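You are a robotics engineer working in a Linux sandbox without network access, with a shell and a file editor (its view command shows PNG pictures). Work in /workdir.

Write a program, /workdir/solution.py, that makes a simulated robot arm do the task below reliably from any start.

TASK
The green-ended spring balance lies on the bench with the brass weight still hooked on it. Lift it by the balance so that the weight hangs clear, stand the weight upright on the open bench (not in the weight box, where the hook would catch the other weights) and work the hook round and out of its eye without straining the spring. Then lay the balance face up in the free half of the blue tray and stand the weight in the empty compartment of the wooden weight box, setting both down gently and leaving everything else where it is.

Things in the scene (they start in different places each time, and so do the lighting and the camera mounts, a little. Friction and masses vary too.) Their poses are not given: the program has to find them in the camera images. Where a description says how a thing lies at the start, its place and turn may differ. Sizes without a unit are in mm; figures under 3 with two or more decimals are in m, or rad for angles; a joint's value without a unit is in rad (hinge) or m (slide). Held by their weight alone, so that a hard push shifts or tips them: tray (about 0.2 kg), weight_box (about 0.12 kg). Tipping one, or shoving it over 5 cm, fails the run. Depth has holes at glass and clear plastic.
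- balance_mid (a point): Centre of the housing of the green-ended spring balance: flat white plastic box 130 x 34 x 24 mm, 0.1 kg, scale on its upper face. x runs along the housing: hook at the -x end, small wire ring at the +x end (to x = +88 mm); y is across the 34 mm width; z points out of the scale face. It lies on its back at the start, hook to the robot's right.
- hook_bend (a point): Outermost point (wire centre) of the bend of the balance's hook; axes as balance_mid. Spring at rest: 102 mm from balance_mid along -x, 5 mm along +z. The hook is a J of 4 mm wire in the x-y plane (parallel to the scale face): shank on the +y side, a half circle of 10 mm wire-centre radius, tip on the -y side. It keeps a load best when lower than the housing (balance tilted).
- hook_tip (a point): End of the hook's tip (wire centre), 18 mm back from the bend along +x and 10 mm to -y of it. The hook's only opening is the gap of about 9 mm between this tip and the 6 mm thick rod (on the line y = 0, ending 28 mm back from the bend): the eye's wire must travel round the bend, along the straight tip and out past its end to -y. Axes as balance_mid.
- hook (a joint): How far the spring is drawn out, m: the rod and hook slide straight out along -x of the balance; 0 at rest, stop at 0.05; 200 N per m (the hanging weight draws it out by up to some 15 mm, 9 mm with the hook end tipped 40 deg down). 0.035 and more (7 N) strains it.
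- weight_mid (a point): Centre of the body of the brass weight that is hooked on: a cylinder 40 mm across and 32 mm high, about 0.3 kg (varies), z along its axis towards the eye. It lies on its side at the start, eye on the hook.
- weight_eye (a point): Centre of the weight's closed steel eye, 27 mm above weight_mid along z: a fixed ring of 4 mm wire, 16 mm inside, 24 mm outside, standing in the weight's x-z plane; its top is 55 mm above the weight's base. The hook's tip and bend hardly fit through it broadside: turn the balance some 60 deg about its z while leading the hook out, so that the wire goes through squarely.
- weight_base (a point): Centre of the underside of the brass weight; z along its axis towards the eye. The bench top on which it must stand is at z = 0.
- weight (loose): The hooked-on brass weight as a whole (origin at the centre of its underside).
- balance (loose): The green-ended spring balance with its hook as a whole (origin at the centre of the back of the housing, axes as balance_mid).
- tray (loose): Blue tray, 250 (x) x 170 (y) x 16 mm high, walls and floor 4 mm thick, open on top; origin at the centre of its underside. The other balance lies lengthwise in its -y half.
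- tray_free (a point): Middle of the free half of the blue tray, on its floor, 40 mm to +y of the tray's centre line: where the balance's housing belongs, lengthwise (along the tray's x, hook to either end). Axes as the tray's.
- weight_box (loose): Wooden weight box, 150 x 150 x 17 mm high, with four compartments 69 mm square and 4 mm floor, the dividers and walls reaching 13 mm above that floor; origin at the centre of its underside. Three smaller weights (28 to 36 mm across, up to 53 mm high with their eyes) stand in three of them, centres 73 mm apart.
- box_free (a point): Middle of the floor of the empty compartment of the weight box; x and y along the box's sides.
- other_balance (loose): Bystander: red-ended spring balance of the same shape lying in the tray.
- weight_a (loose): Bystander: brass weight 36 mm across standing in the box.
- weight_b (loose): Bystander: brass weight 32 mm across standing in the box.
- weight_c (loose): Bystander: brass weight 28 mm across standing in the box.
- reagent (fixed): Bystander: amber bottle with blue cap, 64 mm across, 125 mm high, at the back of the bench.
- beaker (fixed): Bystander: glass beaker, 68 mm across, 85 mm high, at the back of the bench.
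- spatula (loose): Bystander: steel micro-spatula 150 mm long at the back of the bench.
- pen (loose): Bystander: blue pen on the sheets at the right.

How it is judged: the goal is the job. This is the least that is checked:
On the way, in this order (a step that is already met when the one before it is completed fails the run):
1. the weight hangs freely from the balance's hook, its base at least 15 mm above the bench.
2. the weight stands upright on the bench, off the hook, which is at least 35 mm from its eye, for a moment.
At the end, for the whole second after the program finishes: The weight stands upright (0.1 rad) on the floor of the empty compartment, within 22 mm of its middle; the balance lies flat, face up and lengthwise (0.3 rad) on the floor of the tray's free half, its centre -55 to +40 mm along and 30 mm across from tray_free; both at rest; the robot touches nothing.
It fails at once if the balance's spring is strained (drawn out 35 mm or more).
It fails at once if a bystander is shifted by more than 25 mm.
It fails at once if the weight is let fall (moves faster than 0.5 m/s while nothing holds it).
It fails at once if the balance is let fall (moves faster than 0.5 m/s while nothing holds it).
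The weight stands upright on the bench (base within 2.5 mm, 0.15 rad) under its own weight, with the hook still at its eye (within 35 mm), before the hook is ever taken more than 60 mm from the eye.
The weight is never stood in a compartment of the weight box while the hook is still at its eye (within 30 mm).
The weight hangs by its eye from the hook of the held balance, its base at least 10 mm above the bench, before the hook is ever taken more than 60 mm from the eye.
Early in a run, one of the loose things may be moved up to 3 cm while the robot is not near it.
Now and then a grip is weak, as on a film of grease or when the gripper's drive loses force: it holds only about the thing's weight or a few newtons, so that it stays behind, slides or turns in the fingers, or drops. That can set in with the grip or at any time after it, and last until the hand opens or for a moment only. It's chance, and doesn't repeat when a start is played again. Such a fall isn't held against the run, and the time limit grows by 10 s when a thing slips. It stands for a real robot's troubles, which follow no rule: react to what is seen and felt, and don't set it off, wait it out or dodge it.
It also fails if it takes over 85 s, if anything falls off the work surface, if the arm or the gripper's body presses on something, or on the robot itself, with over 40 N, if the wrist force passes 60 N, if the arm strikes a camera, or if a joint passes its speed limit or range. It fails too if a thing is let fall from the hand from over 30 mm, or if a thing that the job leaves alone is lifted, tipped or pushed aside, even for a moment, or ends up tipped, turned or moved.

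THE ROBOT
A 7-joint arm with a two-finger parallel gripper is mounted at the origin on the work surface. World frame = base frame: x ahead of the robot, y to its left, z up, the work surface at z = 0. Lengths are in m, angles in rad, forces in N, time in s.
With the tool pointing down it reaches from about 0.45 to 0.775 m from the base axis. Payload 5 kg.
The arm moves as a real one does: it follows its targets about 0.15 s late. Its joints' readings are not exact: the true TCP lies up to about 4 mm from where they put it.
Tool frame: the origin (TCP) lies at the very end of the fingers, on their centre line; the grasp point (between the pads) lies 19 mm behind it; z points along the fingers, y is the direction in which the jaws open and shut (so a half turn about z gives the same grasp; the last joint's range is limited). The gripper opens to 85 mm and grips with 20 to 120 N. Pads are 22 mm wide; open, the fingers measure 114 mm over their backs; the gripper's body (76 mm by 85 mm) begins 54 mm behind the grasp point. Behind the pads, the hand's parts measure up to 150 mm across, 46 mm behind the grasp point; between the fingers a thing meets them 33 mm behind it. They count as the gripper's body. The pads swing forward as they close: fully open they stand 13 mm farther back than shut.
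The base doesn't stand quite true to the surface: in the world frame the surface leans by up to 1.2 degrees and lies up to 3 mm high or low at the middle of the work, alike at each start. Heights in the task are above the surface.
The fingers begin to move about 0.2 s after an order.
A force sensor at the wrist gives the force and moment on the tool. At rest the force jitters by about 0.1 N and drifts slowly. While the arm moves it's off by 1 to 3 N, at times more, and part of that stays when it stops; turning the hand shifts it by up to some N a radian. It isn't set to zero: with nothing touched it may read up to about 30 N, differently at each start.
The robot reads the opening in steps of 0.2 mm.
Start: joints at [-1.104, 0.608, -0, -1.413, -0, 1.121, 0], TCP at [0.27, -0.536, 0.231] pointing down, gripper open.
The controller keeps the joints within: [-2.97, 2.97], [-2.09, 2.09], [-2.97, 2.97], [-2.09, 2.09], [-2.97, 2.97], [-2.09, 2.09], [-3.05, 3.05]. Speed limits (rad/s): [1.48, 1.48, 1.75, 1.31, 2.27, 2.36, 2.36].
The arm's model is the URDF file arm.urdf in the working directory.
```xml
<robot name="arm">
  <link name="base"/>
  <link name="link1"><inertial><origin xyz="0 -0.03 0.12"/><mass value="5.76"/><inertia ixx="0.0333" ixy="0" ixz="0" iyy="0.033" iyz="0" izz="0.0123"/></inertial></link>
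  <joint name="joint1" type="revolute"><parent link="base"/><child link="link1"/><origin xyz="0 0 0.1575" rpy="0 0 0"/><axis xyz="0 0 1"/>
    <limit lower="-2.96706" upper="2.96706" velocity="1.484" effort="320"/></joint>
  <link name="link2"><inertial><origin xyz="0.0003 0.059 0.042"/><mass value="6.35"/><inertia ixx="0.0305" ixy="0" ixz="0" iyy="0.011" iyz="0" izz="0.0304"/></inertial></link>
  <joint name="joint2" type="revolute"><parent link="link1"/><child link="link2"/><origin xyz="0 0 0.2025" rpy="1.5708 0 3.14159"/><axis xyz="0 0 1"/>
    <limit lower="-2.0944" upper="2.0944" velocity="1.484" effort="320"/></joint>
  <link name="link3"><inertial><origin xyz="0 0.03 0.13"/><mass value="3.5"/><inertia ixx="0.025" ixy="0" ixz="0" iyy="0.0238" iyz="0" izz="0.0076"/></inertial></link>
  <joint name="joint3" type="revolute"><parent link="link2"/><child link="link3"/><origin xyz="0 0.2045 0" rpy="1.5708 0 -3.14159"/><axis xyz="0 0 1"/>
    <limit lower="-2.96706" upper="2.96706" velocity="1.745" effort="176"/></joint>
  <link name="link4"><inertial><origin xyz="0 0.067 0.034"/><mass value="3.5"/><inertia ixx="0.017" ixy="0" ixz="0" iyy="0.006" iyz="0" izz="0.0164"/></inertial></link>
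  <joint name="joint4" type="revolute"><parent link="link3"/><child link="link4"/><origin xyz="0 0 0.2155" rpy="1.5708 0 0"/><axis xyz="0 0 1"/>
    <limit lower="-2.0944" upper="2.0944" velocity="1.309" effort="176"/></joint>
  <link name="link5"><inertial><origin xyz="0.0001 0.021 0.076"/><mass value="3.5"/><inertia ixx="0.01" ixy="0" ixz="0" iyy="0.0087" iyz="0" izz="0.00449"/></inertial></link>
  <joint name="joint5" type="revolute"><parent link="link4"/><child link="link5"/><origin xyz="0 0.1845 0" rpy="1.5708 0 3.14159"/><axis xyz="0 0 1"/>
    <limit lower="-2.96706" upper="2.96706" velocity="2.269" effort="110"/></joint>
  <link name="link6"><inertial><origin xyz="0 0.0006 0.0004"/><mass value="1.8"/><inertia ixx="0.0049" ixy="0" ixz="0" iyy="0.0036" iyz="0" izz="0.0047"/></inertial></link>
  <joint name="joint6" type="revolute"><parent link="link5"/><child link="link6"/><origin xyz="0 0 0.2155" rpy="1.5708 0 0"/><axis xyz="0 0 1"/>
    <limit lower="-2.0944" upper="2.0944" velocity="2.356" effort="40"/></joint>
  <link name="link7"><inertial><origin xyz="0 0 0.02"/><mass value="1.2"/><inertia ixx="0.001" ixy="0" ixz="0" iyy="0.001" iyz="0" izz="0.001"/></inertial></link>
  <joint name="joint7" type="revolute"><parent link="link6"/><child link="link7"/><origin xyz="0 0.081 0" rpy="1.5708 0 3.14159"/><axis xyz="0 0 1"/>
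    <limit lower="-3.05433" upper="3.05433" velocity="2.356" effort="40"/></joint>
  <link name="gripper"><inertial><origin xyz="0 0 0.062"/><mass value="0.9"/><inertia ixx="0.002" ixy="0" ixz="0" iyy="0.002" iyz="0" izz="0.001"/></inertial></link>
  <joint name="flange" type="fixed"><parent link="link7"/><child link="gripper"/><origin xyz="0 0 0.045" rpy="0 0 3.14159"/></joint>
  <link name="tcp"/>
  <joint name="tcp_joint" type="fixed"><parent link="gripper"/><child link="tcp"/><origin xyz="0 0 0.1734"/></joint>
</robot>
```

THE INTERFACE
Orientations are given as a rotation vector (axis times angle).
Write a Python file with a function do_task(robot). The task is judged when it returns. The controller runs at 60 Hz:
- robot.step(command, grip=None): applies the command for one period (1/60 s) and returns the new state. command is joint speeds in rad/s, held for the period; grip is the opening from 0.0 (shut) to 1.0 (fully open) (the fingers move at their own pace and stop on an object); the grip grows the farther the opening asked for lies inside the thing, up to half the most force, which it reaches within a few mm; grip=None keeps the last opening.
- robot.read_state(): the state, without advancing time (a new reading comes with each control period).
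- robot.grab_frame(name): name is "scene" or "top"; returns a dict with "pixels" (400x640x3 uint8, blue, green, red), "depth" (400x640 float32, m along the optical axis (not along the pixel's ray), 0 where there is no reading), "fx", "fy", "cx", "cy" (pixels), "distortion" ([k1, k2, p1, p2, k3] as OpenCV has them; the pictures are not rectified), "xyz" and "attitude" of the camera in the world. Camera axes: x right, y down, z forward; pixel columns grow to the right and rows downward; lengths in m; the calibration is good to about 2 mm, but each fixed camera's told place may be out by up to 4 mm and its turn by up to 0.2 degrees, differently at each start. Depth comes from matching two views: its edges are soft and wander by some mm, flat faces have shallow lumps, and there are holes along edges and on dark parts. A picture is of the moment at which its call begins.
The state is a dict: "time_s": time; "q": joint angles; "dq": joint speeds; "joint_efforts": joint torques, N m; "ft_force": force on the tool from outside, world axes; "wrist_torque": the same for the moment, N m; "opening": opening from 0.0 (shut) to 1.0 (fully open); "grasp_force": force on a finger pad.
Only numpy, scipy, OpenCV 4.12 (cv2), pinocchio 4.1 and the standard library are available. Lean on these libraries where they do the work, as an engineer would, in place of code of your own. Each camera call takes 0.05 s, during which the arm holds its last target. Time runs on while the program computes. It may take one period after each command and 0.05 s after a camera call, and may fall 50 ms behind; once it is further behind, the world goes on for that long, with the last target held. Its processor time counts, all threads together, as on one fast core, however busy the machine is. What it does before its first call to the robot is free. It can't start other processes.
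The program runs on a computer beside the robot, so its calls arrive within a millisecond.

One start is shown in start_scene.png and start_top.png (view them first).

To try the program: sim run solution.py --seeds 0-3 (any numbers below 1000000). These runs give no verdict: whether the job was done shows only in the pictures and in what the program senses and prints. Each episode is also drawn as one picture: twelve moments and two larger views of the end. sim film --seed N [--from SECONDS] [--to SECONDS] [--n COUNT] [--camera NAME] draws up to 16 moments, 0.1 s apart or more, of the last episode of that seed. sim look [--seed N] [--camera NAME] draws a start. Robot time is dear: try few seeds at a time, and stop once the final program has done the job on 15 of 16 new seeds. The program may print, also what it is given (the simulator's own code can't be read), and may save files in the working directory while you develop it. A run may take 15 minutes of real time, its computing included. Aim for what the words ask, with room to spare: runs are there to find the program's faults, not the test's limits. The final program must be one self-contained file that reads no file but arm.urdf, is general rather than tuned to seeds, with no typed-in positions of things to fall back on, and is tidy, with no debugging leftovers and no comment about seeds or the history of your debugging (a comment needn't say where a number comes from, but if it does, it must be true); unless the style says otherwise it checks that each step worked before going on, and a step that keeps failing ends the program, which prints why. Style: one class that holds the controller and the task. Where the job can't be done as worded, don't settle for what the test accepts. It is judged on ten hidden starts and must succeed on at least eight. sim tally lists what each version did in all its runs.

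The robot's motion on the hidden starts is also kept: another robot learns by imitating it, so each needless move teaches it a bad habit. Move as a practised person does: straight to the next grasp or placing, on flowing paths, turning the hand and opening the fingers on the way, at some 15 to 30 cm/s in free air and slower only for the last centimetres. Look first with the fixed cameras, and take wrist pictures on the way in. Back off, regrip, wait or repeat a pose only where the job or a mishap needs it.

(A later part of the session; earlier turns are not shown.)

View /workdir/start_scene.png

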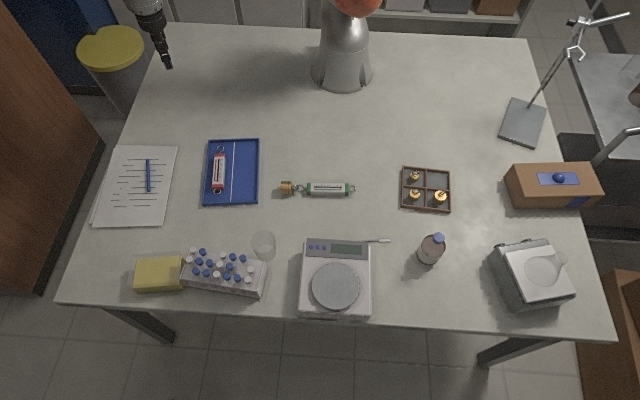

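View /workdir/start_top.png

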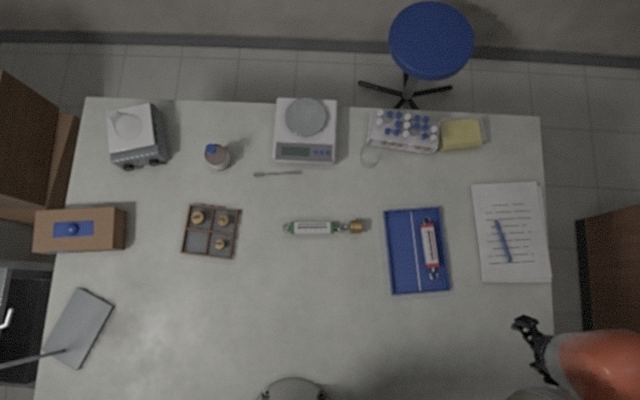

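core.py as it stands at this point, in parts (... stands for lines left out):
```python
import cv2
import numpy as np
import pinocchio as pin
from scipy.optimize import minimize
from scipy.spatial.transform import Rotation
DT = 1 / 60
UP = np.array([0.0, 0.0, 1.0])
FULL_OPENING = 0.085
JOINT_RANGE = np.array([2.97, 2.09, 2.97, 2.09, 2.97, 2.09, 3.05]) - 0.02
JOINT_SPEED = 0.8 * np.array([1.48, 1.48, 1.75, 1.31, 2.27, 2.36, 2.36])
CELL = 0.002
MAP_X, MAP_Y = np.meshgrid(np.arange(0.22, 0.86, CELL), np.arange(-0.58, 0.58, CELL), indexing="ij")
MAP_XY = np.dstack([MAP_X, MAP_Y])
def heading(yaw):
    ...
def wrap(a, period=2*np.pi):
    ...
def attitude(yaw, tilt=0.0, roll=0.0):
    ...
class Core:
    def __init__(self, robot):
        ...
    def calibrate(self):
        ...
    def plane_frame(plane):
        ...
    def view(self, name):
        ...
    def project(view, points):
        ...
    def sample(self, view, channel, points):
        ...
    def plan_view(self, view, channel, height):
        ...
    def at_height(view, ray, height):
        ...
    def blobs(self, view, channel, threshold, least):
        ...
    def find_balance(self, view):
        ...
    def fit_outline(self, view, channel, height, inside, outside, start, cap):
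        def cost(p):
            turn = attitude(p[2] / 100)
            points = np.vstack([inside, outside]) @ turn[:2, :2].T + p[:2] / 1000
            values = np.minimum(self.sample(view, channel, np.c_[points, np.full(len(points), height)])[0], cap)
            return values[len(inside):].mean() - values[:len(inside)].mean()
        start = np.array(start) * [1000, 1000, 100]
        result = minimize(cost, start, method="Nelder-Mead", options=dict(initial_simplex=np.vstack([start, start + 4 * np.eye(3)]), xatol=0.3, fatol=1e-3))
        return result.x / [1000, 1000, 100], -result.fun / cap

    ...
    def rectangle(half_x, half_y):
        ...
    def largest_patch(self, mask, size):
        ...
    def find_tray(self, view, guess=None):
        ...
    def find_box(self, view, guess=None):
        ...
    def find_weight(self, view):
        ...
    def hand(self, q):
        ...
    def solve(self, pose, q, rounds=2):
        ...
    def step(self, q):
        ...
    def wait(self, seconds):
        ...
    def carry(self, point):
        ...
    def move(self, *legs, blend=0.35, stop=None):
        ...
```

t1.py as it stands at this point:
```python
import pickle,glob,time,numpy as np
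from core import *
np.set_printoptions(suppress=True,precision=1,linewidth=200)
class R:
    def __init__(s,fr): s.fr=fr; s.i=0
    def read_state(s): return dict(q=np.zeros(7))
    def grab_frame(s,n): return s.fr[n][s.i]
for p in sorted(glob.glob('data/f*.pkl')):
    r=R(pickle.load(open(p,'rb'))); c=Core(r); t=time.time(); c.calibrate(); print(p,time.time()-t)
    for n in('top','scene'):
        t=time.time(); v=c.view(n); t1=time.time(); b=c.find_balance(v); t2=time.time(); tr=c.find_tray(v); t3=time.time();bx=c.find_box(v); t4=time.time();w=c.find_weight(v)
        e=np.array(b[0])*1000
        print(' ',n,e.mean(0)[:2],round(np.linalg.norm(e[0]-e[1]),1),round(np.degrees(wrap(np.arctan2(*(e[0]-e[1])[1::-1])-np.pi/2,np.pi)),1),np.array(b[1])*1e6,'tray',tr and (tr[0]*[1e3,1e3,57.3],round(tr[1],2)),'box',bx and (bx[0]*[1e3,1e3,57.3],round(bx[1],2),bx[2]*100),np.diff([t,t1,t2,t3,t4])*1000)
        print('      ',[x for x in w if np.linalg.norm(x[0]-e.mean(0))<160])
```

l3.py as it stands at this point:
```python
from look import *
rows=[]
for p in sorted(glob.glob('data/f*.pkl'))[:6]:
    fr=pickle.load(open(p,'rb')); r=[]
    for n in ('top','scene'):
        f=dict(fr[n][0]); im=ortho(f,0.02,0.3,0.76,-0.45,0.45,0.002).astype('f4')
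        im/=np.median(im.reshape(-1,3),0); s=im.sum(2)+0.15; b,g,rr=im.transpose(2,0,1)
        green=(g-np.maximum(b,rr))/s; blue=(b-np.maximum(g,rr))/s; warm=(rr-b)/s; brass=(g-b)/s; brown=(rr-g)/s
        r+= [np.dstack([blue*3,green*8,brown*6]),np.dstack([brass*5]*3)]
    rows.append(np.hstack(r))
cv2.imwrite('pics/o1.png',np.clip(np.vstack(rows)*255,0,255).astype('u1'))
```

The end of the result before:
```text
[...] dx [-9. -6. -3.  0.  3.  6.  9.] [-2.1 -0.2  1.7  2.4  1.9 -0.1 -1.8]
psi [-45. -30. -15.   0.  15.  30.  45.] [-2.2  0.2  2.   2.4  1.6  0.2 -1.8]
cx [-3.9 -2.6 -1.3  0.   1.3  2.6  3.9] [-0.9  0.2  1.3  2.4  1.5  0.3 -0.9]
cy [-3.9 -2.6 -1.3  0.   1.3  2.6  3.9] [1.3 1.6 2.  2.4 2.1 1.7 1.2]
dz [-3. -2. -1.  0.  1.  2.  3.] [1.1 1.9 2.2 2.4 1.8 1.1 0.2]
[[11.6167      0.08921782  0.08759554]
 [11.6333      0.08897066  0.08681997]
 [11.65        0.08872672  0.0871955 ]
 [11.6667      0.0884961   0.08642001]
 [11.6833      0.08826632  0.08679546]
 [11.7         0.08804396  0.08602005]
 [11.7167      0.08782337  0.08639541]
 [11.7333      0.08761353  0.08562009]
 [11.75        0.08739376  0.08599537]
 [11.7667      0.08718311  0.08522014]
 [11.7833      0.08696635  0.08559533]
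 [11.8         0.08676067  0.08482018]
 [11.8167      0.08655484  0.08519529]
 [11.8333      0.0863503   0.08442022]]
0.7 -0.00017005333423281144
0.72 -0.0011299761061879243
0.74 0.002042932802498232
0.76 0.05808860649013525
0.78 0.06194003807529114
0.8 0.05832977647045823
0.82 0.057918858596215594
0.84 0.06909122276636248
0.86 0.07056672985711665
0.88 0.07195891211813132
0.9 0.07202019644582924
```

```bash
cd /workdir; cat > solution.py <<'E'
"""Take a brass weight off a spring balance and put both away.

Everything is planned in the bench frame: the base frame, tilted onto the measured bench top.
A pose is (x, y, z, yaw, tilt); a positive tilt raises the +x end, so it tips the hook down.
"""
from collections import deque

import cv2
import numpy as np
import pinocchio as pin
from scipy.optimize import least_squares, minimize
from scipy.spatial.transform import Rotation

DT = 1 / 60
UP = np.array([0.0, 0.0, 1.0])
ATTEMPTS = 4

# Arm and hand.
JOINT_RANGE = np.array([2.97, 2.09, 2.97, 2.09, 2.97, 2.09, 3.05]) - 0.02
JOINT_SPEED = np.array([1.48, 1.48, 1.75, 1.31, 2.27, 2.36, 2.36]) * 0.8
FINGERS_DOWN = np.diag([1.0, -1.0, -1.0])
FULL_OPENING = 0.085
INNER_REACH = 0.46
TRAVEL_SPEED = 0.28
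TURN_RADIUS = 0.18  # a turn of 1 rad takes as long as a move of this length
BLEND = np.hanning(23)[1:-1] / np.hanning(23).sum()

# The balance, in its own axes from the centre of the housing.
HOUSING = np.array([0.065, 0.017, 0.012])
CAP_X = 0.060
HOOK_BEND = np.array([-0.102, 0.0, 0.005])
HOOK_CENTRE = np.array([-0.092, 0.0, 0.005])
SPRING_RATE = 200.0
BALANCE_GRIP = np.array([-0.030, 0.0, -0.005])
BALANCE_LEAN = np.radians(15)  # the hand leans away from the hook, which keeps it in sight
HANG_TILT = np.radians(30)
HANG_HEIGHT = 0.085

# The weight, from the centre of its underside.
WEIGHT_WIDTH = 0.040
WEIGHT_MID = 0.016
WEIGHT_GRIP = 0.016
WIRE_AT_EYE_TOP = 0.049
USUAL_LOAD = 3.0

# The way out of the eye: poses of HOOK_CENTRE (mm, degrees) from the weight's base, with x
# along the balance as it set the weight down, and the speed (m/s) towards each.
LEAD_OUT = [((8.1, 0.4, 46.1, -30, 25.5), 0.15), ((6.8, 8.2, 41.8, -60, 21), 0.13),
            ((11.2, 24.3, 44.3, -60, 21), 0.025), ((18.7, 37.0, 48.5, -60, 21), 0.05)]
LEAD_OUT_TURN = np.radians(LEAD_OUT[-1][0][3])

# Tray and box, in their own axes.
FLOOR = 0.004
TRAY_SPOT = 0.036
COMPARTMENT = np.array([0.0365, 0.0365, 0.0])

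# Map of the work area.
CELL = 0.004
MAP = np.dstack(np.meshgrid(np.arange(0.20, 0.88, CELL), np.arange(-0.60, 0.60, CELL), indexing="ij"))


def heading(yaw):
    return np.array([np.cos(yaw), np.sin(yaw), 0.0])


def wrap(angle, period=2 * np.pi):
    return (angle + period / 2) % period - period / 2


def attitude(yaw, tilt=0.0):
    return pin.rpy.rpyToMatrix(0.0, -tilt, yaw)


def place(pose, points):
    """Bench coordinates of points given in the axes of a pose."""
    return np.asarray(points) @ attitude(*pose[3:]).T + pose[:3]


def level(point, height, yaw, tilt=0.0):
    return np.array([point[0], point[1], height, yaw, tilt])


def outline(*half_sizes):
    """Points along the sides of centred rectangles."""
    t = np.linspace(-1, 1, 30)[:, None]
    sides = np.vstack([t * [1, 0, 0] + [0, 1, 0], t * [0, 1, 0] + [1, 0, 0]])
    return np.vstack([np.vstack([sides, -sides]) * [x, y, 0] for x, y in half_sizes])


# How each container shows: colour, its full strength, height, and points on and off its walls.
PATTERNS = {
    "tray": ("blue", 0.12, 0.012, outline((0.121, 0.081)), outline((0.130, 0.090))),
    "box": ("red", 0.10, 0.014, outline((0.073, 0.073), (0.073, 0.0), (0.0, 0.073)),
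            outline((0.084, 0.084), (0.062, 0.062))),
}


class BalanceTask:
    """Controller, perception and task. A step that goes wrong raises RuntimeError."""

    def __init__(self, robot):
        cv2.setNumThreads(1)
        self.model = pin.buildModelFromUrdf("arm.urdf")
        self.data = self.model.createData()
        self.tcp = self.model.getFrameId("tcp")
        self.robot = robot
        self.state = robot.read_state()
        self.q = np.array(self.state["q"])
        self.history = deque([self.state], maxlen=60)
        self.opening = FULL_OPENING
        self.cameras = {}
        self.bench = self.calibrate()
        self.plan = deque([self.hand_pose(self.q)] * len(BLEND), maxlen=len(BLEND))
        self.steer()
        self.balance = self.weight = self.eye = None
        self.containers = {}
        self.grip = None  # TCP in the held balance's axes, and the hand's lean to it
        self.has_stood = False

    # ------------------------------------------------------------------ motion

    def hand_pose(self, q):
        pin.framesForwardKinematics(self.model, self.data, np.asarray(q))
        hand = self.bench.actInv(self.data.oMf[self.tcp])
        _, pitch, yaw = pin.rpy.matrixToRpy(hand.rotation @ FINGERS_DOWN)
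        return np.r_[hand.translation, yaw, -pitch]

    def joints_for(self, pose):
        """Inverse kinematics with joint 3 held; at a joint's limit the hand's attitude gives way."""
        goal = self.bench * pin.SE3(attitude(*pose[3:]) @ FINGERS_DOWN, pose[:3])
        weights = np.array([1, 1, 1, 0.05, 0.05, 0.05])
        free = np.arange(7) != 2
        q = self.q.copy()
        for _ in range(3):
            pin.framesForwardKinematics(self.model, self.data, q)
            error = weights * pin.log6(self.data.oMf[self.tcp].actInv(goal)).vector
            jac = weights[:, None] * pin.computeFrameJacobian(self.model, self.data, q, self.tcp, pin.LOCAL)[:, free]
            q[free] += np.linalg.solve(jac.T @ jac + 1e-7 * np.eye(free.sum()), jac.T @ error)
            free &= abs(q) < JOINT_RANGE
            q = np.clip(q, -JOINT_RANGE, JOINT_RANGE)
        return q

    def steer(self, tcp=np.zeros(3), lean=0.0):
        """Let poses refer to a carried frame, in which the TCP lies at `tcp`."""
        self.carried = np.asarray(tcp), lean

    def steer_balance(self, point=np.zeros(3)):
        self.steer(self.grip[0] - point, self.grip[1])

    def carried_pose(self, hand=None):
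        """Pose of the carried frame for a pose of the hand, by default the last one planned."""
        hand = self.plan[-1] if hand is None else hand
        tcp, lean = self.carried
        angles = hand[3], hand[4] + lean
        return np.r_[hand[:3] - attitude(*angles) @ tcp, angles]

    def measured_pose(self, samples=1):
        q = np.mean([state["q"] for state in list(self.history)[-samples:]], axis=0)
        return self.carried_pose(self.hand_pose(q))

    def step(self, hand):
        """Run one period. Planned poses pass through a smoothing window, so moves flow together."""
        self.plan.append(hand)
        speed = (self.joints_for(BLEND @ np.array(self.plan)) - self.q) / DT
        speed /= max(1.0, np.max(abs(speed) / JOINT_SPEED))
        self.q = self.q + speed * DT
        self.state = self.robot.step(speed, self.opening / FULL_OPENING)
        self.history.append(self.state)

    def move(self, goal, speed, until=None):
        """Head for a pose without stopping there. True if `until` cut the move short."""
        start = self.carried_pose()
        tcp, lean = self.carried
        length = max(np.linalg.norm((goal - start)[:3]), TURN_RADIUS * np.linalg.norm((goal - start)[3:]))
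        nearest = min(INNER_REACH, np.hypot(*start[:2]), np.hypot(*goal[:2]))
        for pose in np.linspace(start, goal, max(1, round(length / speed / DT)) + 1)[1:]:
            if length > 0.1:
                pose[:2] *= max(1.0, nearest / np.hypot(*pose[:2]))
            self.step(np.r_[place(pose, tcp), pose[3], pose[4] - lean])
            if until and until():
                return True
        return False

    def hold(self, seconds, until=None):
        for _ in range(round(seconds / DT)):
            self.step(self.plan[-1])
            if until and until():
                return True
        return False

    def halt(self):
        """Stop where the arm is, not where its lagging target has got to."""
        self.plan.extend([self.hand_pose(self.state["q"])] * len(BLEND))
        self.step(self.plan[-1])

    def lift_force(self, samples, skip=0):
        """Mean upward force on the hand over the last samples, leaving out the newest `skip`."""
        states = list(self.history)[::-1][skip:skip + samples]
        return np.mean([state["ft_force"][2] for state in states])

    def descend(self, *legs, force):
        """Follow legs of (goal, speed) downwards and stop on meeting something. True if it did."""
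        def touched():
            return self.lift_force(1) - self.lift_force(12, skip=8) > force

        met = any(self.move(goal, speed, touched) for goal, speed in legs) or self.hold(0.35, touched)
        if met:
            self.halt()
        return met

    def set_fingers(self, opening, speed):
        steps = max(1, round(abs(opening - self.opening) / speed / DT))
        for self.opening in np.linspace(self.opening, opening, steps + 1)[1:]:
            self.step(self.plan[-1])

    def holds(self, width):
        return abs(self.state["opening"] * FULL_OPENING - width) < 0.004 and self.state["grasp_force"] > 1.0

    def close_on(self, width):
        self.set_fingers(width - 0.008, 0.07)
        self.hold(0.6, lambda: self.state["grasp_force"] > 40)
        return self.holds(width)

    def release(self, clear_height):
        """Open the fingers a little and draw them straight up."""
        self.opening = self.state["opening"] * FULL_OPENING
        self.set_fingers(min(FULL_OPENING, self.opening + 0.012), 0.07)
        self.hold(0.25)
        self.grip = None
        self.steer()
        hand = self.carried_pose()
        self.move(level(hand, hand[2] + 0.02, *hand[3:]), 0.10)
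        self.move(level(hand, max(clear_height, hand[2] + 0.03), *hand[3:]), 0.22)

    # -------------------------------------------------------------- perception

    def calibrate(self):
        """Fit the bench top in each camera, refer the camera to it and return the bench frame."""
        def frame_of(plane):
            return pin.SE3(Rotation.from_rotvec([plane[1], -plane[0], 0]).as_matrix(), plane[2] * UP)

        planes = []
        for name in ("top", "scene"):
            frame = self.robot.grab_frame(name)
            matrix = np.array([[frame["fx"], 0, frame["cx"]], [0, frame["fy"], frame["cy"]], [0, 0, 1]])
            distortion = np.array(frame["distortion"])
            rows, cols = np.indices(frame["depth"].shape, np.float32)
            flat = cv2.undistortPoints(np.dstack([cols, rows]).reshape(-1, 1, 2), matrix, distortion)
            rays = np.dstack([flat.reshape(*rows.shape, 2), np.ones_like(rows)])
            mount = pin.SE3(Rotation.from_rotvec(frame["attitude"]).as_matrix(), np.array(frame["xyz"]))
            points = (rays * frame["depth"][..., None])[::2, ::2].reshape(-1, 3)
            points = points @ mount.rotation.T + mount.translation
            points = points[(abs(points - [0.5, 0, 0]) < [0.25, 0.5, 0.025]).all(axis=1)]
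            for _ in range(5):
                terms = np.c_[points[:, :2], np.ones(len(points))]
                plane = np.linalg.lstsq(terms, points[:, 2], rcond=None)[0]
                error = points[:, 2] - terms @ plane
                points = points[abs(error) < 2.2 * error.std()]
            planes.append(plane)
            mount = frame_of(plane).actInv(mount)
            self.cameras[name] = dict(matrix=matrix, distortion=distortion, axes=mount.rotation.copy(),
                                      origin=mount.translation.copy(),
                                      rays=(rays @ mount.rotation.T).astype(np.float32))
        return frame_of(np.average(planes, axis=0, weights=[2, 1]))

    def view(self, name):
        """Take a picture and split it into colour strengths relative to the grey of the bench."""
        frame = self.robot.grab_frame(name)
        colour = frame["pixels"].astype(np.float32)
        colour /= np.median(colour[130:270:4, 160:480:4].reshape(-1, 3), axis=0)
        b, g, r = cv2.split(colour)
        total = b + g + r + 0.15
        return dict(self.cameras[name], depth=frame["depth"], light=total, red=(r - g) / total,
                    brass=(r - b) / total, green=(g - np.maximum(b, r)) / total,
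                    blue=(b - np.maximum(g, r)) / total)

    def views(self):
        return [self.view(name) for name in self.cameras]

    @staticmethod
    def sample(view, channel, points):
        """Values of a channel where the points (a list or a grid) appear in the picture."""
        local = (points - view["origin"]) @ view["axes"]
        flat = local[..., :2] / local[..., 2:]
        r2 = (flat ** 2).sum(axis=-1, keepdims=True)
        k1, k2 = view["distortion"][:2]
        pixels = flat * (1 + r2 * (k1 + k2 * r2)) * view["matrix"].diagonal()[:2] + view["matrix"][:2, 2]
        grid = pixels.astype(np.float32).reshape(-1, *pixels.shape[-2:])
        method = cv2.INTER_NEAREST if channel == "depth" else cv2.INTER_LINEAR
        return cv2.remap(view[channel], grid, None, method).reshape(points.shape[:-1])

    def map_of(self, view, channel, height, grid=MAP):
        return self.sample(view, channel, np.dstack([grid, np.full(grid.shape[:2], height)]))

    @staticmethod
    def cloud(view):
        seen = view["depth"] > 0
        return view["rays"][seen] * view["depth"][seen][:, None] + view["origin"]

    def fit_container(self, view, name, known):
        """Match a container's walls in one view. Returns its pose and the match's strength."""
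        channel, full, height, on, off = PATTERNS[name]
        points = np.vstack([on, off])
        signs = np.r_[np.full(len(on), 1 / len(on)), np.full(len(off), -1 / len(off))]
        image = cv2.GaussianBlur(np.clip(self.map_of(view, channel, height), 0, full), (3, 3), 0)
        radius = int(np.linalg.norm(points, axis=1).max() / CELL) + 1
        allowed = MAP[..., 0] < 0.72 if known is None else np.linalg.norm(MAP - known[:2], axis=2) < 0.05
        yaws = np.arange(-np.pi / 2, np.pi / 2, 0.09) if known is None else known[3] + np.array([-0.1, 0, 0.1])
        candidates = []
        for yaw in yaws:
            kernel = np.zeros((2 * radius + 1,) * 2, np.float32)
            cells = np.round((points @ attitude(yaw).T)[:, :2] / CELL).astype(int) + radius
            np.add.at(kernel, tuple(cells.T), signs)
            score = cv2.filter2D(image, -1, kernel, borderType=cv2.BORDER_CONSTANT)[allowed]
            candidates.append((score.max(), *MAP[allowed][score.argmax()], yaw))
        scale = np.array([0.001, 0.001, 0.01])
        start = np.array(max(candidates)[1:]) / scale

        def misfit(p):
            x, y, yaw = p * scale
            return -signs @ np.clip(self.sample(view, channel, place(level((x, y), height, yaw), points)), 0, full)

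        fit = minimize(misfit, start, method="Nelder-Mead",
                       options=dict(initial_simplex=np.vstack([start, start + 3 * np.eye(3)]), xatol=0.3))
        x, y, yaw = fit.x * scale
        return level((x, y), 0.0, yaw), -fit.fun / full

    def find_container(self, views, name):
        """Update the pose of tray or box; its axes are turned so that the free part lies towards +y."""
        known = self.containers.get(name)
        fits = []
        for view in views:
            pose, strength = self.fit_container(view, name, known)
            if strength < 0.15:
                continue
            if known is None:
                known = self.turn_to_free_part(view, name, pose)
            pose[3] = known[3] + wrap(pose[3] - known[3], np.pi / 2)
            fits.append((strength, pose))
        if known is None:
            raise RuntimeError(f"the {name} is not to be seen")
        if fits:
            best = max(fits, key=lambda fit: fit[0])[1]
            known = np.mean([pose for _, pose in fits if np.linalg.norm((pose - best)[:2]) < 0.015], axis=0)
        self.containers[name] = known

    def turn_to_free_part(self, view, name, pose):
        if name == "tray":
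            turns, patch = np.arange(2) * np.pi, outline((0.05, 0.005)) + [0, 0.04, 0.025]
        else:
            turns, patch = np.arange(4) * np.pi / 2, outline((0.005, 0.005), (0.012, 0.012)) + COMPARTMENT + 0.025 * UP
        poses = [level(pose, 0.0, wrap(pose[3] + turn)) for turn in turns]
        return min(poses, key=lambda turned: self.sample(view, "brass", place(turned, patch)).mean())

    @staticmethod
    def green_caps(view):
        """Green patches that could be ends of the balance, each as (ray, position by depth)."""
        _, labels, stats, _ = cv2.connectedComponentsWithStats((view["green"] > 0.035).astype(np.uint8))
        caps = []
        for label in np.flatnonzero((stats[:, 4] >= 10) & (stats[:, 4] < 160)):
            x, y, width, height, _ = stats[label]
            window = np.s_[y:y + height, x:x + width]
            inside = labels[window] == label
            depth = view["depth"][window][inside]
            if depth.any():
                ray = np.average(view["rays"][window][inside], axis=0,
                                 weights=np.minimum(view["green"][window][inside], 0.07))
                point = view["origin"] + ray * np.median(depth[depth > 0])
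                if 0.25 < point[0] < 0.78 and abs(point[1]) < 0.56 and -0.02 < point[2] < 0.25:
                    caps.append((ray / np.linalg.norm(ray), point))
        return caps

    @staticmethod
    def cap_offset(view, pose, end, ray):
        """Offset, across the ray, of the middle of the faces that an end cap (-1 or +1) shows."""
        normals = np.array([[0, 0, 1], [0, 1, 0], [0, -1, 0], [end, 0, 0]])
        half = np.array([HOUSING[0] - CAP_X, *HOUSING[1:]])
        shown = np.maximum(-normals @ attitude(*pose[3:]).T @ ray, 0) / (abs(normals) @ half) + 1e-6
        middle = place(pose, np.average(normals * half, axis=0, weights=shown) + [end * CAP_X, 0, 0]) - view["origin"]
        return middle - ray * (middle @ ray)

    def see_balance(self, view, hook_towards):
        """Pose of the balance lying loose, from its two ends and the height of its face, or None."""
        caps = self.green_caps(view)
        pairs = [(a, b) for a in caps for b in caps if (b[1] - a[1]) @ hook_towards < 0]
        misfits = [abs(np.linalg.norm(a[1] - b[1]) - 2 * CAP_X) for a, b in pairs]
        if not pairs or min(misfits) > 0.02:
            return None
        hook_end, ring_end = pairs[np.argmin(misfits)]
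        along = ring_end[1] - hook_end[1]
        pose = level((hook_end[1] + ring_end[1]) / 2, HOUSING[2], np.arctan2(along[1], along[0]))

        def fit_on_plan(pose):
            def offsets(p):
                trial = level(p, pose[2], p[2], pose[4])
                return np.r_[self.cap_offset(view, trial, -1, hook_end[0]), self.cap_offset(view, trial, 1, ring_end[0])]
            p = least_squares(offsets, pose[[0, 1, 3]], method="lm", xtol=1e-4).x
            return level(p, pose[2], p[2], pose[4])

        pose = fit_on_plan(pose)
        points = self.cloud(view)
        points = (points[abs(points[:, 1] - pose[1]) < 0.07] - pose[:3] * [1, 1, 0]) @ attitude(pose[3])
        face = points[(abs(points - [0, 0, 0.045]) < [0.052, 0.009, 0.033]).all(axis=1)]
        if len(face) > 40:
            slope, height = np.polyfit(face[:, 0], face[:, 2], 1)
            if abs(height - 2 * HOUSING[2]) > 0.003 or abs(slope) > 0.08:
                pose[2] = max(height - HOUSING[2], HOUSING[2])
                pose[4] = np.arctan(slope) if abs(slope) > 0.08 else 0.0
                pose = fit_on_plan(pose)
        return pose

    def find_balance(self, views):
        """Update the pose of the loose balance. Returns its pose in each view."""
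        first = self.balance is None
        hook_towards = np.array([0.0, -1.0, 0.0]) if first else -heading(self.balance[3])
        poses = [self.see_balance(view, hook_towards) for view in views]
        if all(pose is None for pose in poses):
            raise RuntimeError("the balance is not to be seen")
        self.balance = np.mean([pose for pose in poses if pose is not None], axis=0)
        return poses

    def see_weight(self, view, near, radius):
        """Centre of the brass body within a radius of a point, taken to be at its height, or None."""
        steps = np.arange(-radius - 0.03, radius + 0.03, 0.002)
        offsets = np.dstack(np.meshgrid(steps, steps, indexing="ij"))
        grid = offsets + near[:2]
        brass = self.map_of(view, "brass", near[2], grid)
        box = self.containers["box"]
        in_box = (grid - box[:2]) @ attitude(box[3])[:2, :2]
        free_part = (abs(in_box - COMPARTMENT[:2]) < 0.030).all(axis=2)
        brass[(abs(in_box) < 0.085).all(axis=2) & ~free_part] = 0
        brass[self.map_of(view, "red", near[2], grid) > 0.8 * brass] = 0
        smooth = cv2.blur(brass, (13, 13)) * (np.linalg.norm(offsets, axis=2) < radius)
        peak = np.unravel_index(smooth.argmax(), smooth.shape)
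        if smooth[peak] < 0.05:
            return None
        body = (brass > 0.45 * smooth[peak]) & (np.linalg.norm(offsets - offsets[peak], axis=2) < 0.036)
        hull = cv2.moments(cv2.convexHull((offsets[body] * 1000).astype(np.float32)))
        if hull["m00"] < 700:
            return None
        return near + np.array([hull["m10"], hull["m01"], 0]) / hull["m00"] / 1000

    def find_weight(self, views, radius):
        near = np.r_[self.weight[:2], WEIGHT_MID]
        seen = [point for point in (self.see_weight(view, near, radius) for view in views) if point is not None]
        if not seen:
            raise RuntimeError("the weight is not to be seen")
        self.weight = np.mean(seen, axis=0)

    def map_obstacles(self, view):
        """Distance from each map cell to anything but balance and weight, and to anything tall."""
        points = self.cloud(view)
        cells = np.round((points[:, :2] - MAP[0, 0]) / CELL).astype(int)
        keep = ((cells >= 0) & (cells < MAP.shape[:2])).all(axis=1) & (points[:, 2] < 0.15)
        heights = np.zeros(MAP.shape[:2], np.float32)
        np.maximum.at(heights, tuple(cells[keep].T), points[keep, 2])
        heights = cv2.medianBlur(heights, 3)
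        glass = cv2.erode((self.map_of(view, "depth", 0.04) == 0).astype(np.uint8), np.ones((4, 4)))
        heights[glass > 0] = 0.1
        along = (MAP - self.balance[:2]) @ attitude(self.balance[3])[:2, :2]
        heights[(abs(along - [-0.03, 0]) < [0.125, 0.03]).all(axis=2)] = 0
        heights[np.linalg.norm(MAP - self.weight[:2], axis=2) < 0.04] = 0
        self.room = {name: CELL * cv2.distanceTransform((heights < limit).astype(np.uint8), cv2.DIST_L2, 5)
                     for name, limit in (("low", 0.011), ("tall", 0.050))}

    def clearance(self, kind, points):
        cells = np.round((points[..., :2] - MAP[0, 0]) / CELL).astype(int)
        cells = np.clip(cells, 0, np.array(MAP.shape[:2]) - 1)
        return self.room[kind][cells[..., 0], cells[..., 1]]

    def survey(self):
        """Find everything, and shift the cameras so that they agree on where the balance lies."""
        views = self.views()
        for camera, pose in zip(self.cameras.values(), self.find_balance(views)):
            if pose is not None and np.linalg.norm((pose - self.balance)[:2]) < 0.01:
                camera["origin"][:2] += (self.balance - pose)[:2]
        self.find_container(views, "tray")
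        self.find_container(views, "box")
        self.weight = place(self.balance, HOOK_BEND - [0.03, 0, 0])
        self.find_weight(views, 0.05)
        self.map_obstacles(views[0])

    def caps_in_hand(self, view):
        """The held balance's expected pose, and the (end, ray, point) of each cap seen near it."""
        self.steer_balance()
        pose = self.measured_pose()
        caps, found = self.green_caps(view), []
        for end in (-1, 1):
            expected = place(pose, [end * CAP_X, 0, 0])
            reach = 0.012 + 0.6 * abs(end * CAP_X - self.grip[0][0])
            near = [cap for cap in caps if np.linalg.norm(cap[1] - expected) < reach]
            if near:
                found.append((end, *min(near, key=lambda cap: np.linalg.norm(cap[1] - expected))))
        return pose, found

    def align_cameras_to_hand(self):
        """The jaws have centred the balance, which shows the cameras' error across it."""
        view = self.view("scene")
        pose, caps = self.caps_in_hand(view)
        across = heading(pose[3] + np.pi / 2)
        errors = [self.cap_offset(view, pose, end, ray) @ across / (1 - (ray @ across) ** 2) for end, ray, _ in caps]
        if errors and abs(np.mean(errors)) < 0.012:
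            shift = np.mean(errors) * across
            for camera in self.cameras.values():
                camera["origin"] += shift
            for pose in self.containers.values():
                pose[:3] += shift

    def balance_has_slipped(self, view):
        """Check the balance's seat in the fingers; if that has changed, take over the new one."""
        if not self.holds(2 * HOUSING[1]):
            raise RuntimeError("the balance has left the fingers")
        pose, caps = self.caps_in_hand(view)
        if caps and all(np.linalg.norm(self.cap_offset(view, pose, end, ray)) < 0.009 for end, ray, _ in caps):
            return False
        pads = place(pose, self.grip[0] * [1, 0, 0])

        def shifted(change):
            angles = pose[3], pose[4] + change[2]
            centre = pads + attitude(*angles) @ [change[0] - self.grip[0][0], 0, change[1]]
            return np.r_[centre, angles]

        def misfit(change):
            trial = shifted(change)
            errors = [change / [0.01, 0.005, 0.5]]
            for end, ray, point in caps:
                errors += [self.cap_offset(view, trial, end, ray) / 0.002,
                           [(place(trial, [end * CAP_X, 0, 0.008]) - point) @ ray / 0.005]]
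            return np.concatenate(errors)

        seat = shifted(least_squares(misfit, np.zeros(3), method="lm", xtol=1e-3).x)
        tcp = place(pose, self.grip[0])
        self.grip = (tcp - seat[:3]) @ attitude(*seat[3:]), self.grip[1] + seat[4] - pose[4]
        self.steer_balance()
        return True

    # -------------------------------------------------------------------- task

    def pick_up_balance(self, seat):
        """Grip the housing with the TCP at `seat`, looking once more on the way in."""
        self.steer(seat, BALANCE_LEAN)
        self.opening = 0.062
        self.move(self.balance + np.r_[0.085 * UP, 0, 0], TRAVEL_SPEED)
        seen = self.see_balance(self.view("scene"), -heading(self.balance[3]))
        if seen is not None and 0.005 < np.linalg.norm((seen - self.balance)[:2]) < 0.06:
            self.balance[[0, 1, 3]] = seen[[0, 1, 3]]
        self.move(self.balance + np.r_[0.035 * UP, 0, 0], 0.18)
        self.move(self.balance + np.r_[0.012 * UP, 0, 0], 0.10)
        if self.descend((self.balance, 0.04), force=8.0):
            self.move(self.carried_pose() + np.r_[0.004 * UP, 0, 0], 0.04)
        raised = self.carried_pose()[2] - self.balance[2]
        if raised > 0.012 or not self.close_on(2 * HOUSING[1]):
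            raise RuntimeError("the fingers did not get hold of the balance")
        self.grip = seat + raised * UP, BALANCE_LEAN
        self.align_cameras_to_hand()

    def choose_site(self, near, yaw):
        """The closest spot of open bench that leaves room to turn the balance about the weight."""
        def lack(room, wanted):
            return np.maximum(wanted - room, 0)

        sites = MAP[MAP[..., 0] < 0.64]
        shortfall = lack(self.clearance("low", sites), 0.085)
        for turn in (0.0, LEAD_OUT_TURN / 2, LEAD_OUT_TURN):
            along = heading(yaw + turn)[:2]
            shortfall += lack(self.clearance("tall", sites + 0.07 * along), 0.10)
            shortfall += lack(self.clearance("tall", sites + 0.17 * along), 0.06)
            shortfall += lack(self.clearance("low", sites + 0.15 * along), 0.03) / 4
        shortfall += lack(np.linalg.norm(sites, axis=1), INNER_REACH + 0.03)
        return np.r_[sites[np.argmin(np.linalg.norm(sites - near[:2], axis=1) + 10 * shortfall)], 0.0]

    def hang_weight(self):
        """Tip the hook down, raise the weight and bring it over a free spot. False if it stays behind."""
        self.steer_balance(HOOK_BEND)
        start = self.carried_pose()
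        yaw, along = start[3], heading(start[3])
        if start[2] < 0.03:
            self.move(level(start[:3] - 0.006 * along, 0.032, yaw, 0.7 * HANG_TILT), 0.10)
            start[:3] -= 0.02 * along
        self.move(level(start, max(start[2], 0.058), yaw, HANG_TILT), 0.07)
        self.move(level(start, HANG_HEIGHT, yaw, HANG_TILT), 0.10)
        site = self.choose_site(start, yaw)
        self.move(level(site + 0.018 * along, HANG_HEIGHT, yaw, HANG_TILT), 0.18)
        self.hold(0.4)
        view = self.view("scene")
        if self.balance_has_slipped(view):
            raise RuntimeError("the balance slipped in the fingers")
        hanging = place(self.measured_pose(), HOOK_BEND - [0.007, 0, 0]) - (WIRE_AT_EYE_TOP - WEIGHT_MID) * UP
        return self.see_weight(view, hanging, 0.02) is not None

    def stand_weight(self):
        """Lower the weight along the spring's axis, so that the hook stays put while it unloads.

        Returns the pose of the weight's base as the hand felt it.
        """
        self.steer_balance(HOOK_BEND)
        pose = self.carried_pose()
        axis = attitude(*pose[3:])[:, 0]
        stretch = np.sin(HANG_TILT) / SPRING_RATE
        pose[2] = WIRE_AT_EYE_TOP + USUAL_LOAD * stretch * axis[2] + 0.007
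        loaded = self.lift_force(12)
        self.move(pose, 0.06)
        if not self.move(pose - np.r_[0.04 * axis, 0, 0], 0.018, lambda: self.lift_force(5) - loaded > 1.5):
            raise RuntimeError("the weight was not felt to land")
        landing, relief = self.measured_pose(5), self.lift_force(5) - loaded
        self.hold(0.3)
        view = self.view("scene")
        self.find_container([view], "tray")
        self.hold(0.15)
        load = self.lift_force(8) - loaded
        if self.balance_has_slipped(view):
            raise RuntimeError("the balance slipped in the fingers")
        base = landing[:3] - (load - relief) * stretch * axis - WIRE_AT_EYE_TOP * UP
        if not 1.5 < load < 5.0 or abs(base[2]) > 0.008:
            raise RuntimeError("the weight does not stand as it should")
        self.weight = base
        self.has_stood = True
        return np.r_[base, pose[3], 0.0]

    def lead_hook_out(self, base):
        """Turn the hook out of the eye and raise it. False if the weight comes up with it."""
        self.steer_balance(HOOK_CENTRE)
        for waypoint, speed in LEAD_OUT:
            yaw, tilt = np.radians(waypoint[3:])
            pose = np.r_[place(base, np.array(waypoint[:3]) / 1000), base[3] + yaw, tilt]
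            self.move(pose, speed)
        unloaded = self.lift_force(12)
        self.move(level(pose, 0.105, *pose[3:]), 0.10)
        self.hold(0.1)
        return self.lift_force(6) - unloaded > -1.5

    def unhook(self):
        if self.grip is None:
            self.pick_up_balance(BALANCE_GRIP)
        if not self.hang_weight():
            if self.has_stood:
                return
            raise RuntimeError("the weight does not hang from the hook")
        if not self.lead_hook_out(self.stand_weight()):
            print("The hook is still in the eye.")
            return False

    def stow_balance(self):
        if self.grip is None:
            self.pick_up_balance(BALANCE_GRIP * [0, 0, 1])
            self.move(level(self.carried_pose(), 0.07, self.balance[3]), 0.12)
        self.steer_balance()
        now = self.carried_pose()
        tray = self.containers["tray"]
        yaw = tray[3] + np.pi * round((now[3] / 2 - tray[3]) / np.pi)
        spot = place(tray, [0, TRAY_SPOT, 0]) + 0.008 * heading(yaw)
        rest = FLOOR + HOUSING[2]
        way = spot[:2] - now[:2]
        self.move(level(now[:2] + 0.4 * way, max(now[2] - 0.03, 0.085), 0.6 * now[3] + 0.4 * yaw, 0.5 * now[4]), TRAVEL_SPEED)
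        self.move(level(spot, rest + 0.045, yaw), TRAVEL_SPEED)
        self.move(level(spot, rest + 0.030, yaw), 0.10)
        self.balance_has_slipped(self.view("scene"))
        self.move(level(spot, rest + 0.010, yaw), 0.08)
        self.descend((level(spot, rest + 0.004, yaw), 0.03), (level(spot, rest - 0.010, yaw), 0.012), force=3.0)
        self.balance = self.carried_pose()
        views = self.views()
        self.find_weight(views, 0.04)
        self.find_container(views, "box")
        self.release(0.075)

    def stow_weight(self):
        box = self.containers["box"]
        spot = place(box, COMPARTMENT)
        self.steer(WEIGHT_GRIP * UP)
        now = self.carried_pose()
        yaws = now[3] + wrap(box[3] + np.pi / 4 + np.array([0, np.pi / 2]) - now[3], np.pi)

        def awkwardness(yaw):
            knuckles = spot + np.outer([-0.06, 0.06], heading(yaw + np.pi / 2))
            return abs(yaw - now[3])

        yaw = min(yaws, key=awkwardness)
        self.opening = 0.066
        self.move(level(self.weight, 0.075, yaw), TRAVEL_SPEED)
        self.move(level(self.weight, 0.045, yaw), 0.12)
        self.move(level(self.weight, 0.012, yaw), 0.12)
        if self.descend((level(self.weight, 0.0, yaw), 0.05), force=8.0) or not self.close_on(WEIGHT_WIDTH):
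            raise RuntimeError("the fingers did not get hold of the weight")
        self.move(level(self.weight, 0.03, yaw), 0.12)
        way = spot - self.weight
        self.move(level(self.weight + 0.25 * way, 0.07, yaw), 0.22)
        self.move(level(spot, 0.07, yaw), TRAVEL_SPEED)
        self.move(level(spot, FLOOR + 0.012, yaw), 0.10)
        self.descend((level(spot, FLOOR + 0.004, yaw), 0.03), (level(spot, FLOOR - 0.008, yaw), 0.012), force=3.0)
        self.weight = spot
        self.release(0.12)
        self.hold(0.4)

    def run(self):
        self.survey()
        for _ in range(3):
            if self.unhook() is None:
                break
        self.stow_balance()
        self.stow_weight()


def do_task(robot):
    try:
        BalanceTask(robot).run()
    except RuntimeError as error:
        print(f"Stopped: {error}.")
E
cat > t1.py <<'E'
import pickle,glob,time,numpy as np
from solution import *
np.set_printoptions(suppress=True,precision=1,linewidth=200)
class R:
    def __init__(s,fr): s.fr=fr; s.i=0
    def read_state(s): return dict(q=np.array([-1.104, 0.608, -0, -1.413, -0, 1.121, 0]))
    def grab_frame(s,n): return s.fr[n][s.i]
S=np.array([1e3,1e3,1e3,57.3,57.3]); ims=[]
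for p in sorted(glob.glob('data/f*.pkl')):
    r=R(pickle.load(open(p,'rb'))); c=BalanceTask(r); 
    print(p,[c.see_balance(v,np.array([0,-1,0.]))*S for v in c.views()])
    t=time.time(); c.survey(); t1=time.time()-t
    site=c.choose_site(place(c.balance,HOOK_BEND-[.02,0,0]),c.balance[3])
    print('  ',round(t1,2),'w',c.weight*1e3,'site',site*1e3,[c.containers[n]*S for n in PATTERNS])
    for v in c.views():
        t=time.time(); f=[c.fit_container(v,n,c.containers[n]) for n in PATTERNS]; print('     ',[((a-c.containers[n])*S,round(b,2)) for (a,b),n in zip(f,PATTERNS)],(c.see_weight(v,c.weight,.04)-c.weight)*1e3,round(time.time()-t,3))
    im=np.dstack([c.map_of(c.view('top'),'light',0.01)/5]*3); im[c.room['low']==0,0]=1; im[c.room['tall']==0,2]=1
    for q in (site,place(c.containers['box'],COMPARTMENT),place(c.containers['tray'],[0,.04,0])): cv2.circle(im,tuple(int(x) for x in ((q[:2]-MAP[0,0])/CELL)[::-1]),4,(0,1,0),-1)
    ims.append(im[::-1,::-1])
cv2.imwrite('pics/o1.png',cv2.resize((np.vstack([np.hstack(ims[i:i+4]) for i in (0,4)]).clip(0,1)*255).astype('u1'),None,fx=1.5,fy=1.5))
E
OMP_NUM_THREADS=1 python3 t1.py
```

View /workdir/pics/o1.png

```text
data/f0_1306.pkl [array([506.6, 153.5,  12. , 105.3,   0. ]), array([496.6, 152.7,  12. , 105.3,   0. ])]
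   0.28 w [535.7  29.4  16. ] site [532.  36.   0.] [array([450. , 348.1,   0. , -11.3,   0. ]), array([ 448. , -340.9,    0. ,  130.6,    0. ])]
      [(array([-2.3, -0.4,  0. ,  0.1,  0. ]), np.float64(0.73)), (array([-4.5, -1.6,  0. , -0.4,  0. ]), np.float64(0.32))] [-0.2 -1.   0. ] 0.026
      [(array([ 2.3,  0.5,  0. , -0.1,  0. ]), np.float64(0.66)), (array([4.2, 1.3, 0. , 0.4, 0. ]), np.float64(0.37))] [0.  0.8 0. ] 0.026
data/f1_1313.pkl [array([601.6, -28. ,  12. ,  90. ,   0. ]), array([607.9, -33.7,  12. ,  88.8,   0. ])]
   0.26 w [ 601.9 -159.2   16. ] site [ 540. -172.    0.] [array([ 420.7, -297.2,    0. ,   10.3,    0. ]), array([622.9, 257.3,   0. ,  74.5,   0. ])]
      [(array([-1.7, -0.8,  0. , -0.1,  0. ]), np.float64(0.78)), (array([-0.7,  0.5,  0. , -0.4,  0. ]), np.float64(0.31))] [ 1.2 -0.6  0. ] 0.026
      [(array([ 1.7,  1.1,  0. , -0. ,  0. ]), np.float64(0.65)), (array([ 1.5, -0.5,  0. ,  0.3,  0. ]), np.float64(0.54))] [-1.8  1.   0. ] 0.025
data/f2_1665.pkl [array([655.1, 113.4,  12. ,  81.2,   0. ]), array([648.7, 116.6,  12. ,  82. ,   0. ])]
   0.26 w [633.2 -14.2  16. ] site [524.  -4.   0.] [array([458.8, 355.2,   0. ,  -9.7,   0. ]), array([ 434.8, -249.1,    0. ,    8.7,    0. ])]
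      [(array([-2.6,  1. ,  0. , -0.1,  0. ]), np.float64(0.68)), (array([-5.6, -0.9,  0. , -0.2,  0. ]), np.float64(0.3))] [-0.2 -0.3  0. ] 0.027
      [(array([ 2.6, -0.6,  0. ,  0.1,  0. ]), np.float64(0.67)), (array([6.1, 0.8, 0. , 0.5, 0. ]), np.float64(0.45))] [-0.2 -0.1  0. ] 0.026
data/f3_2017.pkl [array([618.1, -24.6,  12. ,  72. ,   0. ]), array([616.9, -22.7,  12. ,  73.4,   0. ])]
   0.26 w [ 580.4 -147.9   16. ] site [ 520. -116.    0.] [array([ 448.6, -286.1,    0. ,    1.9,    0. ]), array([500.9, 350.3,   0. ,  27.9,   0. ])]
      [(array([-1.9, -0.7,  0. , -0. ,  0. ]), np.float64(0.76)), (array([-3.4, -1.1,  0. , -0.9,  0. ]), np.float64(0.28))] [ 0.7 -0.2  0. ] 0.026
      [(array([2.2, 0.3, 0. , 0. , 0. ]), np.float64(0.63)), (array([3.4, 0.9, 0. , 1. , 0. ]), np.float64(0.58))] [-0.4  0.5  0. ] 0.027
data/f4_2369.pkl [array([399.9, 132.9,  12. , 107.7,   0. ]), array([402.3, 133.2,  12. , 109.5,   0. ])]
   0.26 w [437.5   8.9  16. ] site [492.  16.   0.] [array([534.1, 293.4,   0. ,  -9.7,   0. ]), array([ 510.6, -231.4,    0. ,   32.2,    0. ])]
      [(array([-0.6,  0.5,  0. , -0.2,  0. ]), np.float64(0.77)), (array([-4.6,  0.2,  0. , -0. ,  0. ]), np.float64(0.23))] [ 0.6 -0.2  0. ] 0.025
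      [(array([ 0.7, -0.2,  0. ,  0.2,  0. ]), np.float64(0.71)), (array([4. , 0. , 0. , 0.4, 0. ]), np.float64(0.34))] [-0.7 -0.2  0. ] 0.025
data/f5_2721.pkl [array([520.3, 110.1,  12. , 131.6,   0. ]), array([516.1, 108.7,  12. , 133.6,   0. ])]
   0.26 w [605.6  12.1  16. ] site [600.  20.   0.] [array([ 566.1, -355.6,    0. ,   -4.9,    0. ]), array([526.4, 560. ,   0. , -82.9,   0. ])]
      [(array([-3.5,  0.8,  0. , -0.2,  0. ]), np.float64(0.76)), (array([ 4.9, -0.2,  0. ,  2. ,  0. ]), np.float64(0.22))] [-0.1 -1.4  0. ] 0.025
      [(array([ 3.3, -0.3,  0. ,  0.2,  0. ]), np.float64(0.63)), (array([-23.6,   0.4,   0. ,  -5.1,   0. ]), np.float64(0.26))] [0.1 1.2 0. ] 0.027
data/f6_3073.pkl [array([552.7,  70.1,  12. , 111.5,   0. ]), array([556. ,  72.2,  12. , 112.5,   0. ])]
   0.26 w [598.9 -50.5  16. ] site [580. -40.   0.] [array([459.5, 271.3,   0. ,  -2.7,   0. ]), array([ 466.4, -387.1,    0. ,   59.7,    0. ])]
      [(array([-1.3,  0.3,  0. ,  0. ,  0. ]), np.float64(0.74)), (array([-1.9,  0.6,  0. ,  1.1,  0. ]), np.float64(0.21))] [ 1.7 -0.5  0. ] 0.027
      [(array([ 1.1, -0.1,  0. ,  0.1,  0. ]), np.float64(0.64)), (array([ 2.5, -0.6,  0. , -0.6,  0. ]), np.float64(0.73))] [-1.4  0.2  0. ] 0.026
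data/f7_3425.pkl [array([551.4, -72.9,  12. ,  90.4,   0. ]), array([551.2, -70.1,  12. ,  91. ,   0. ])]
   0.26 w [ 554.4 -202.1   16. ] site [ 536. -192.    0.] [array([ 447. , -335.7,    0. ,   -6.3,    0. ]), array([500.5, 273.8,   0. , 147.8,   0. ])]
      [(array([-1. , -0.7,  0. ,  0. ,  0. ]), np.float64(0.77)), (array([-2.9,  0.9,  0. , -0.1,  0. ]), np.float64(0.28))] [ 2.1 -0.   0. ] 0.025
      [(array([ 1. ,  0.4,  0. , -0. ,  0. ]), np.float64(0.6)), (array([ 3.1, -0.9,  0. ,  0.3,  0. ]), np.float64(0.21))] [-2.3 -0.1  0. ] 0.023
```

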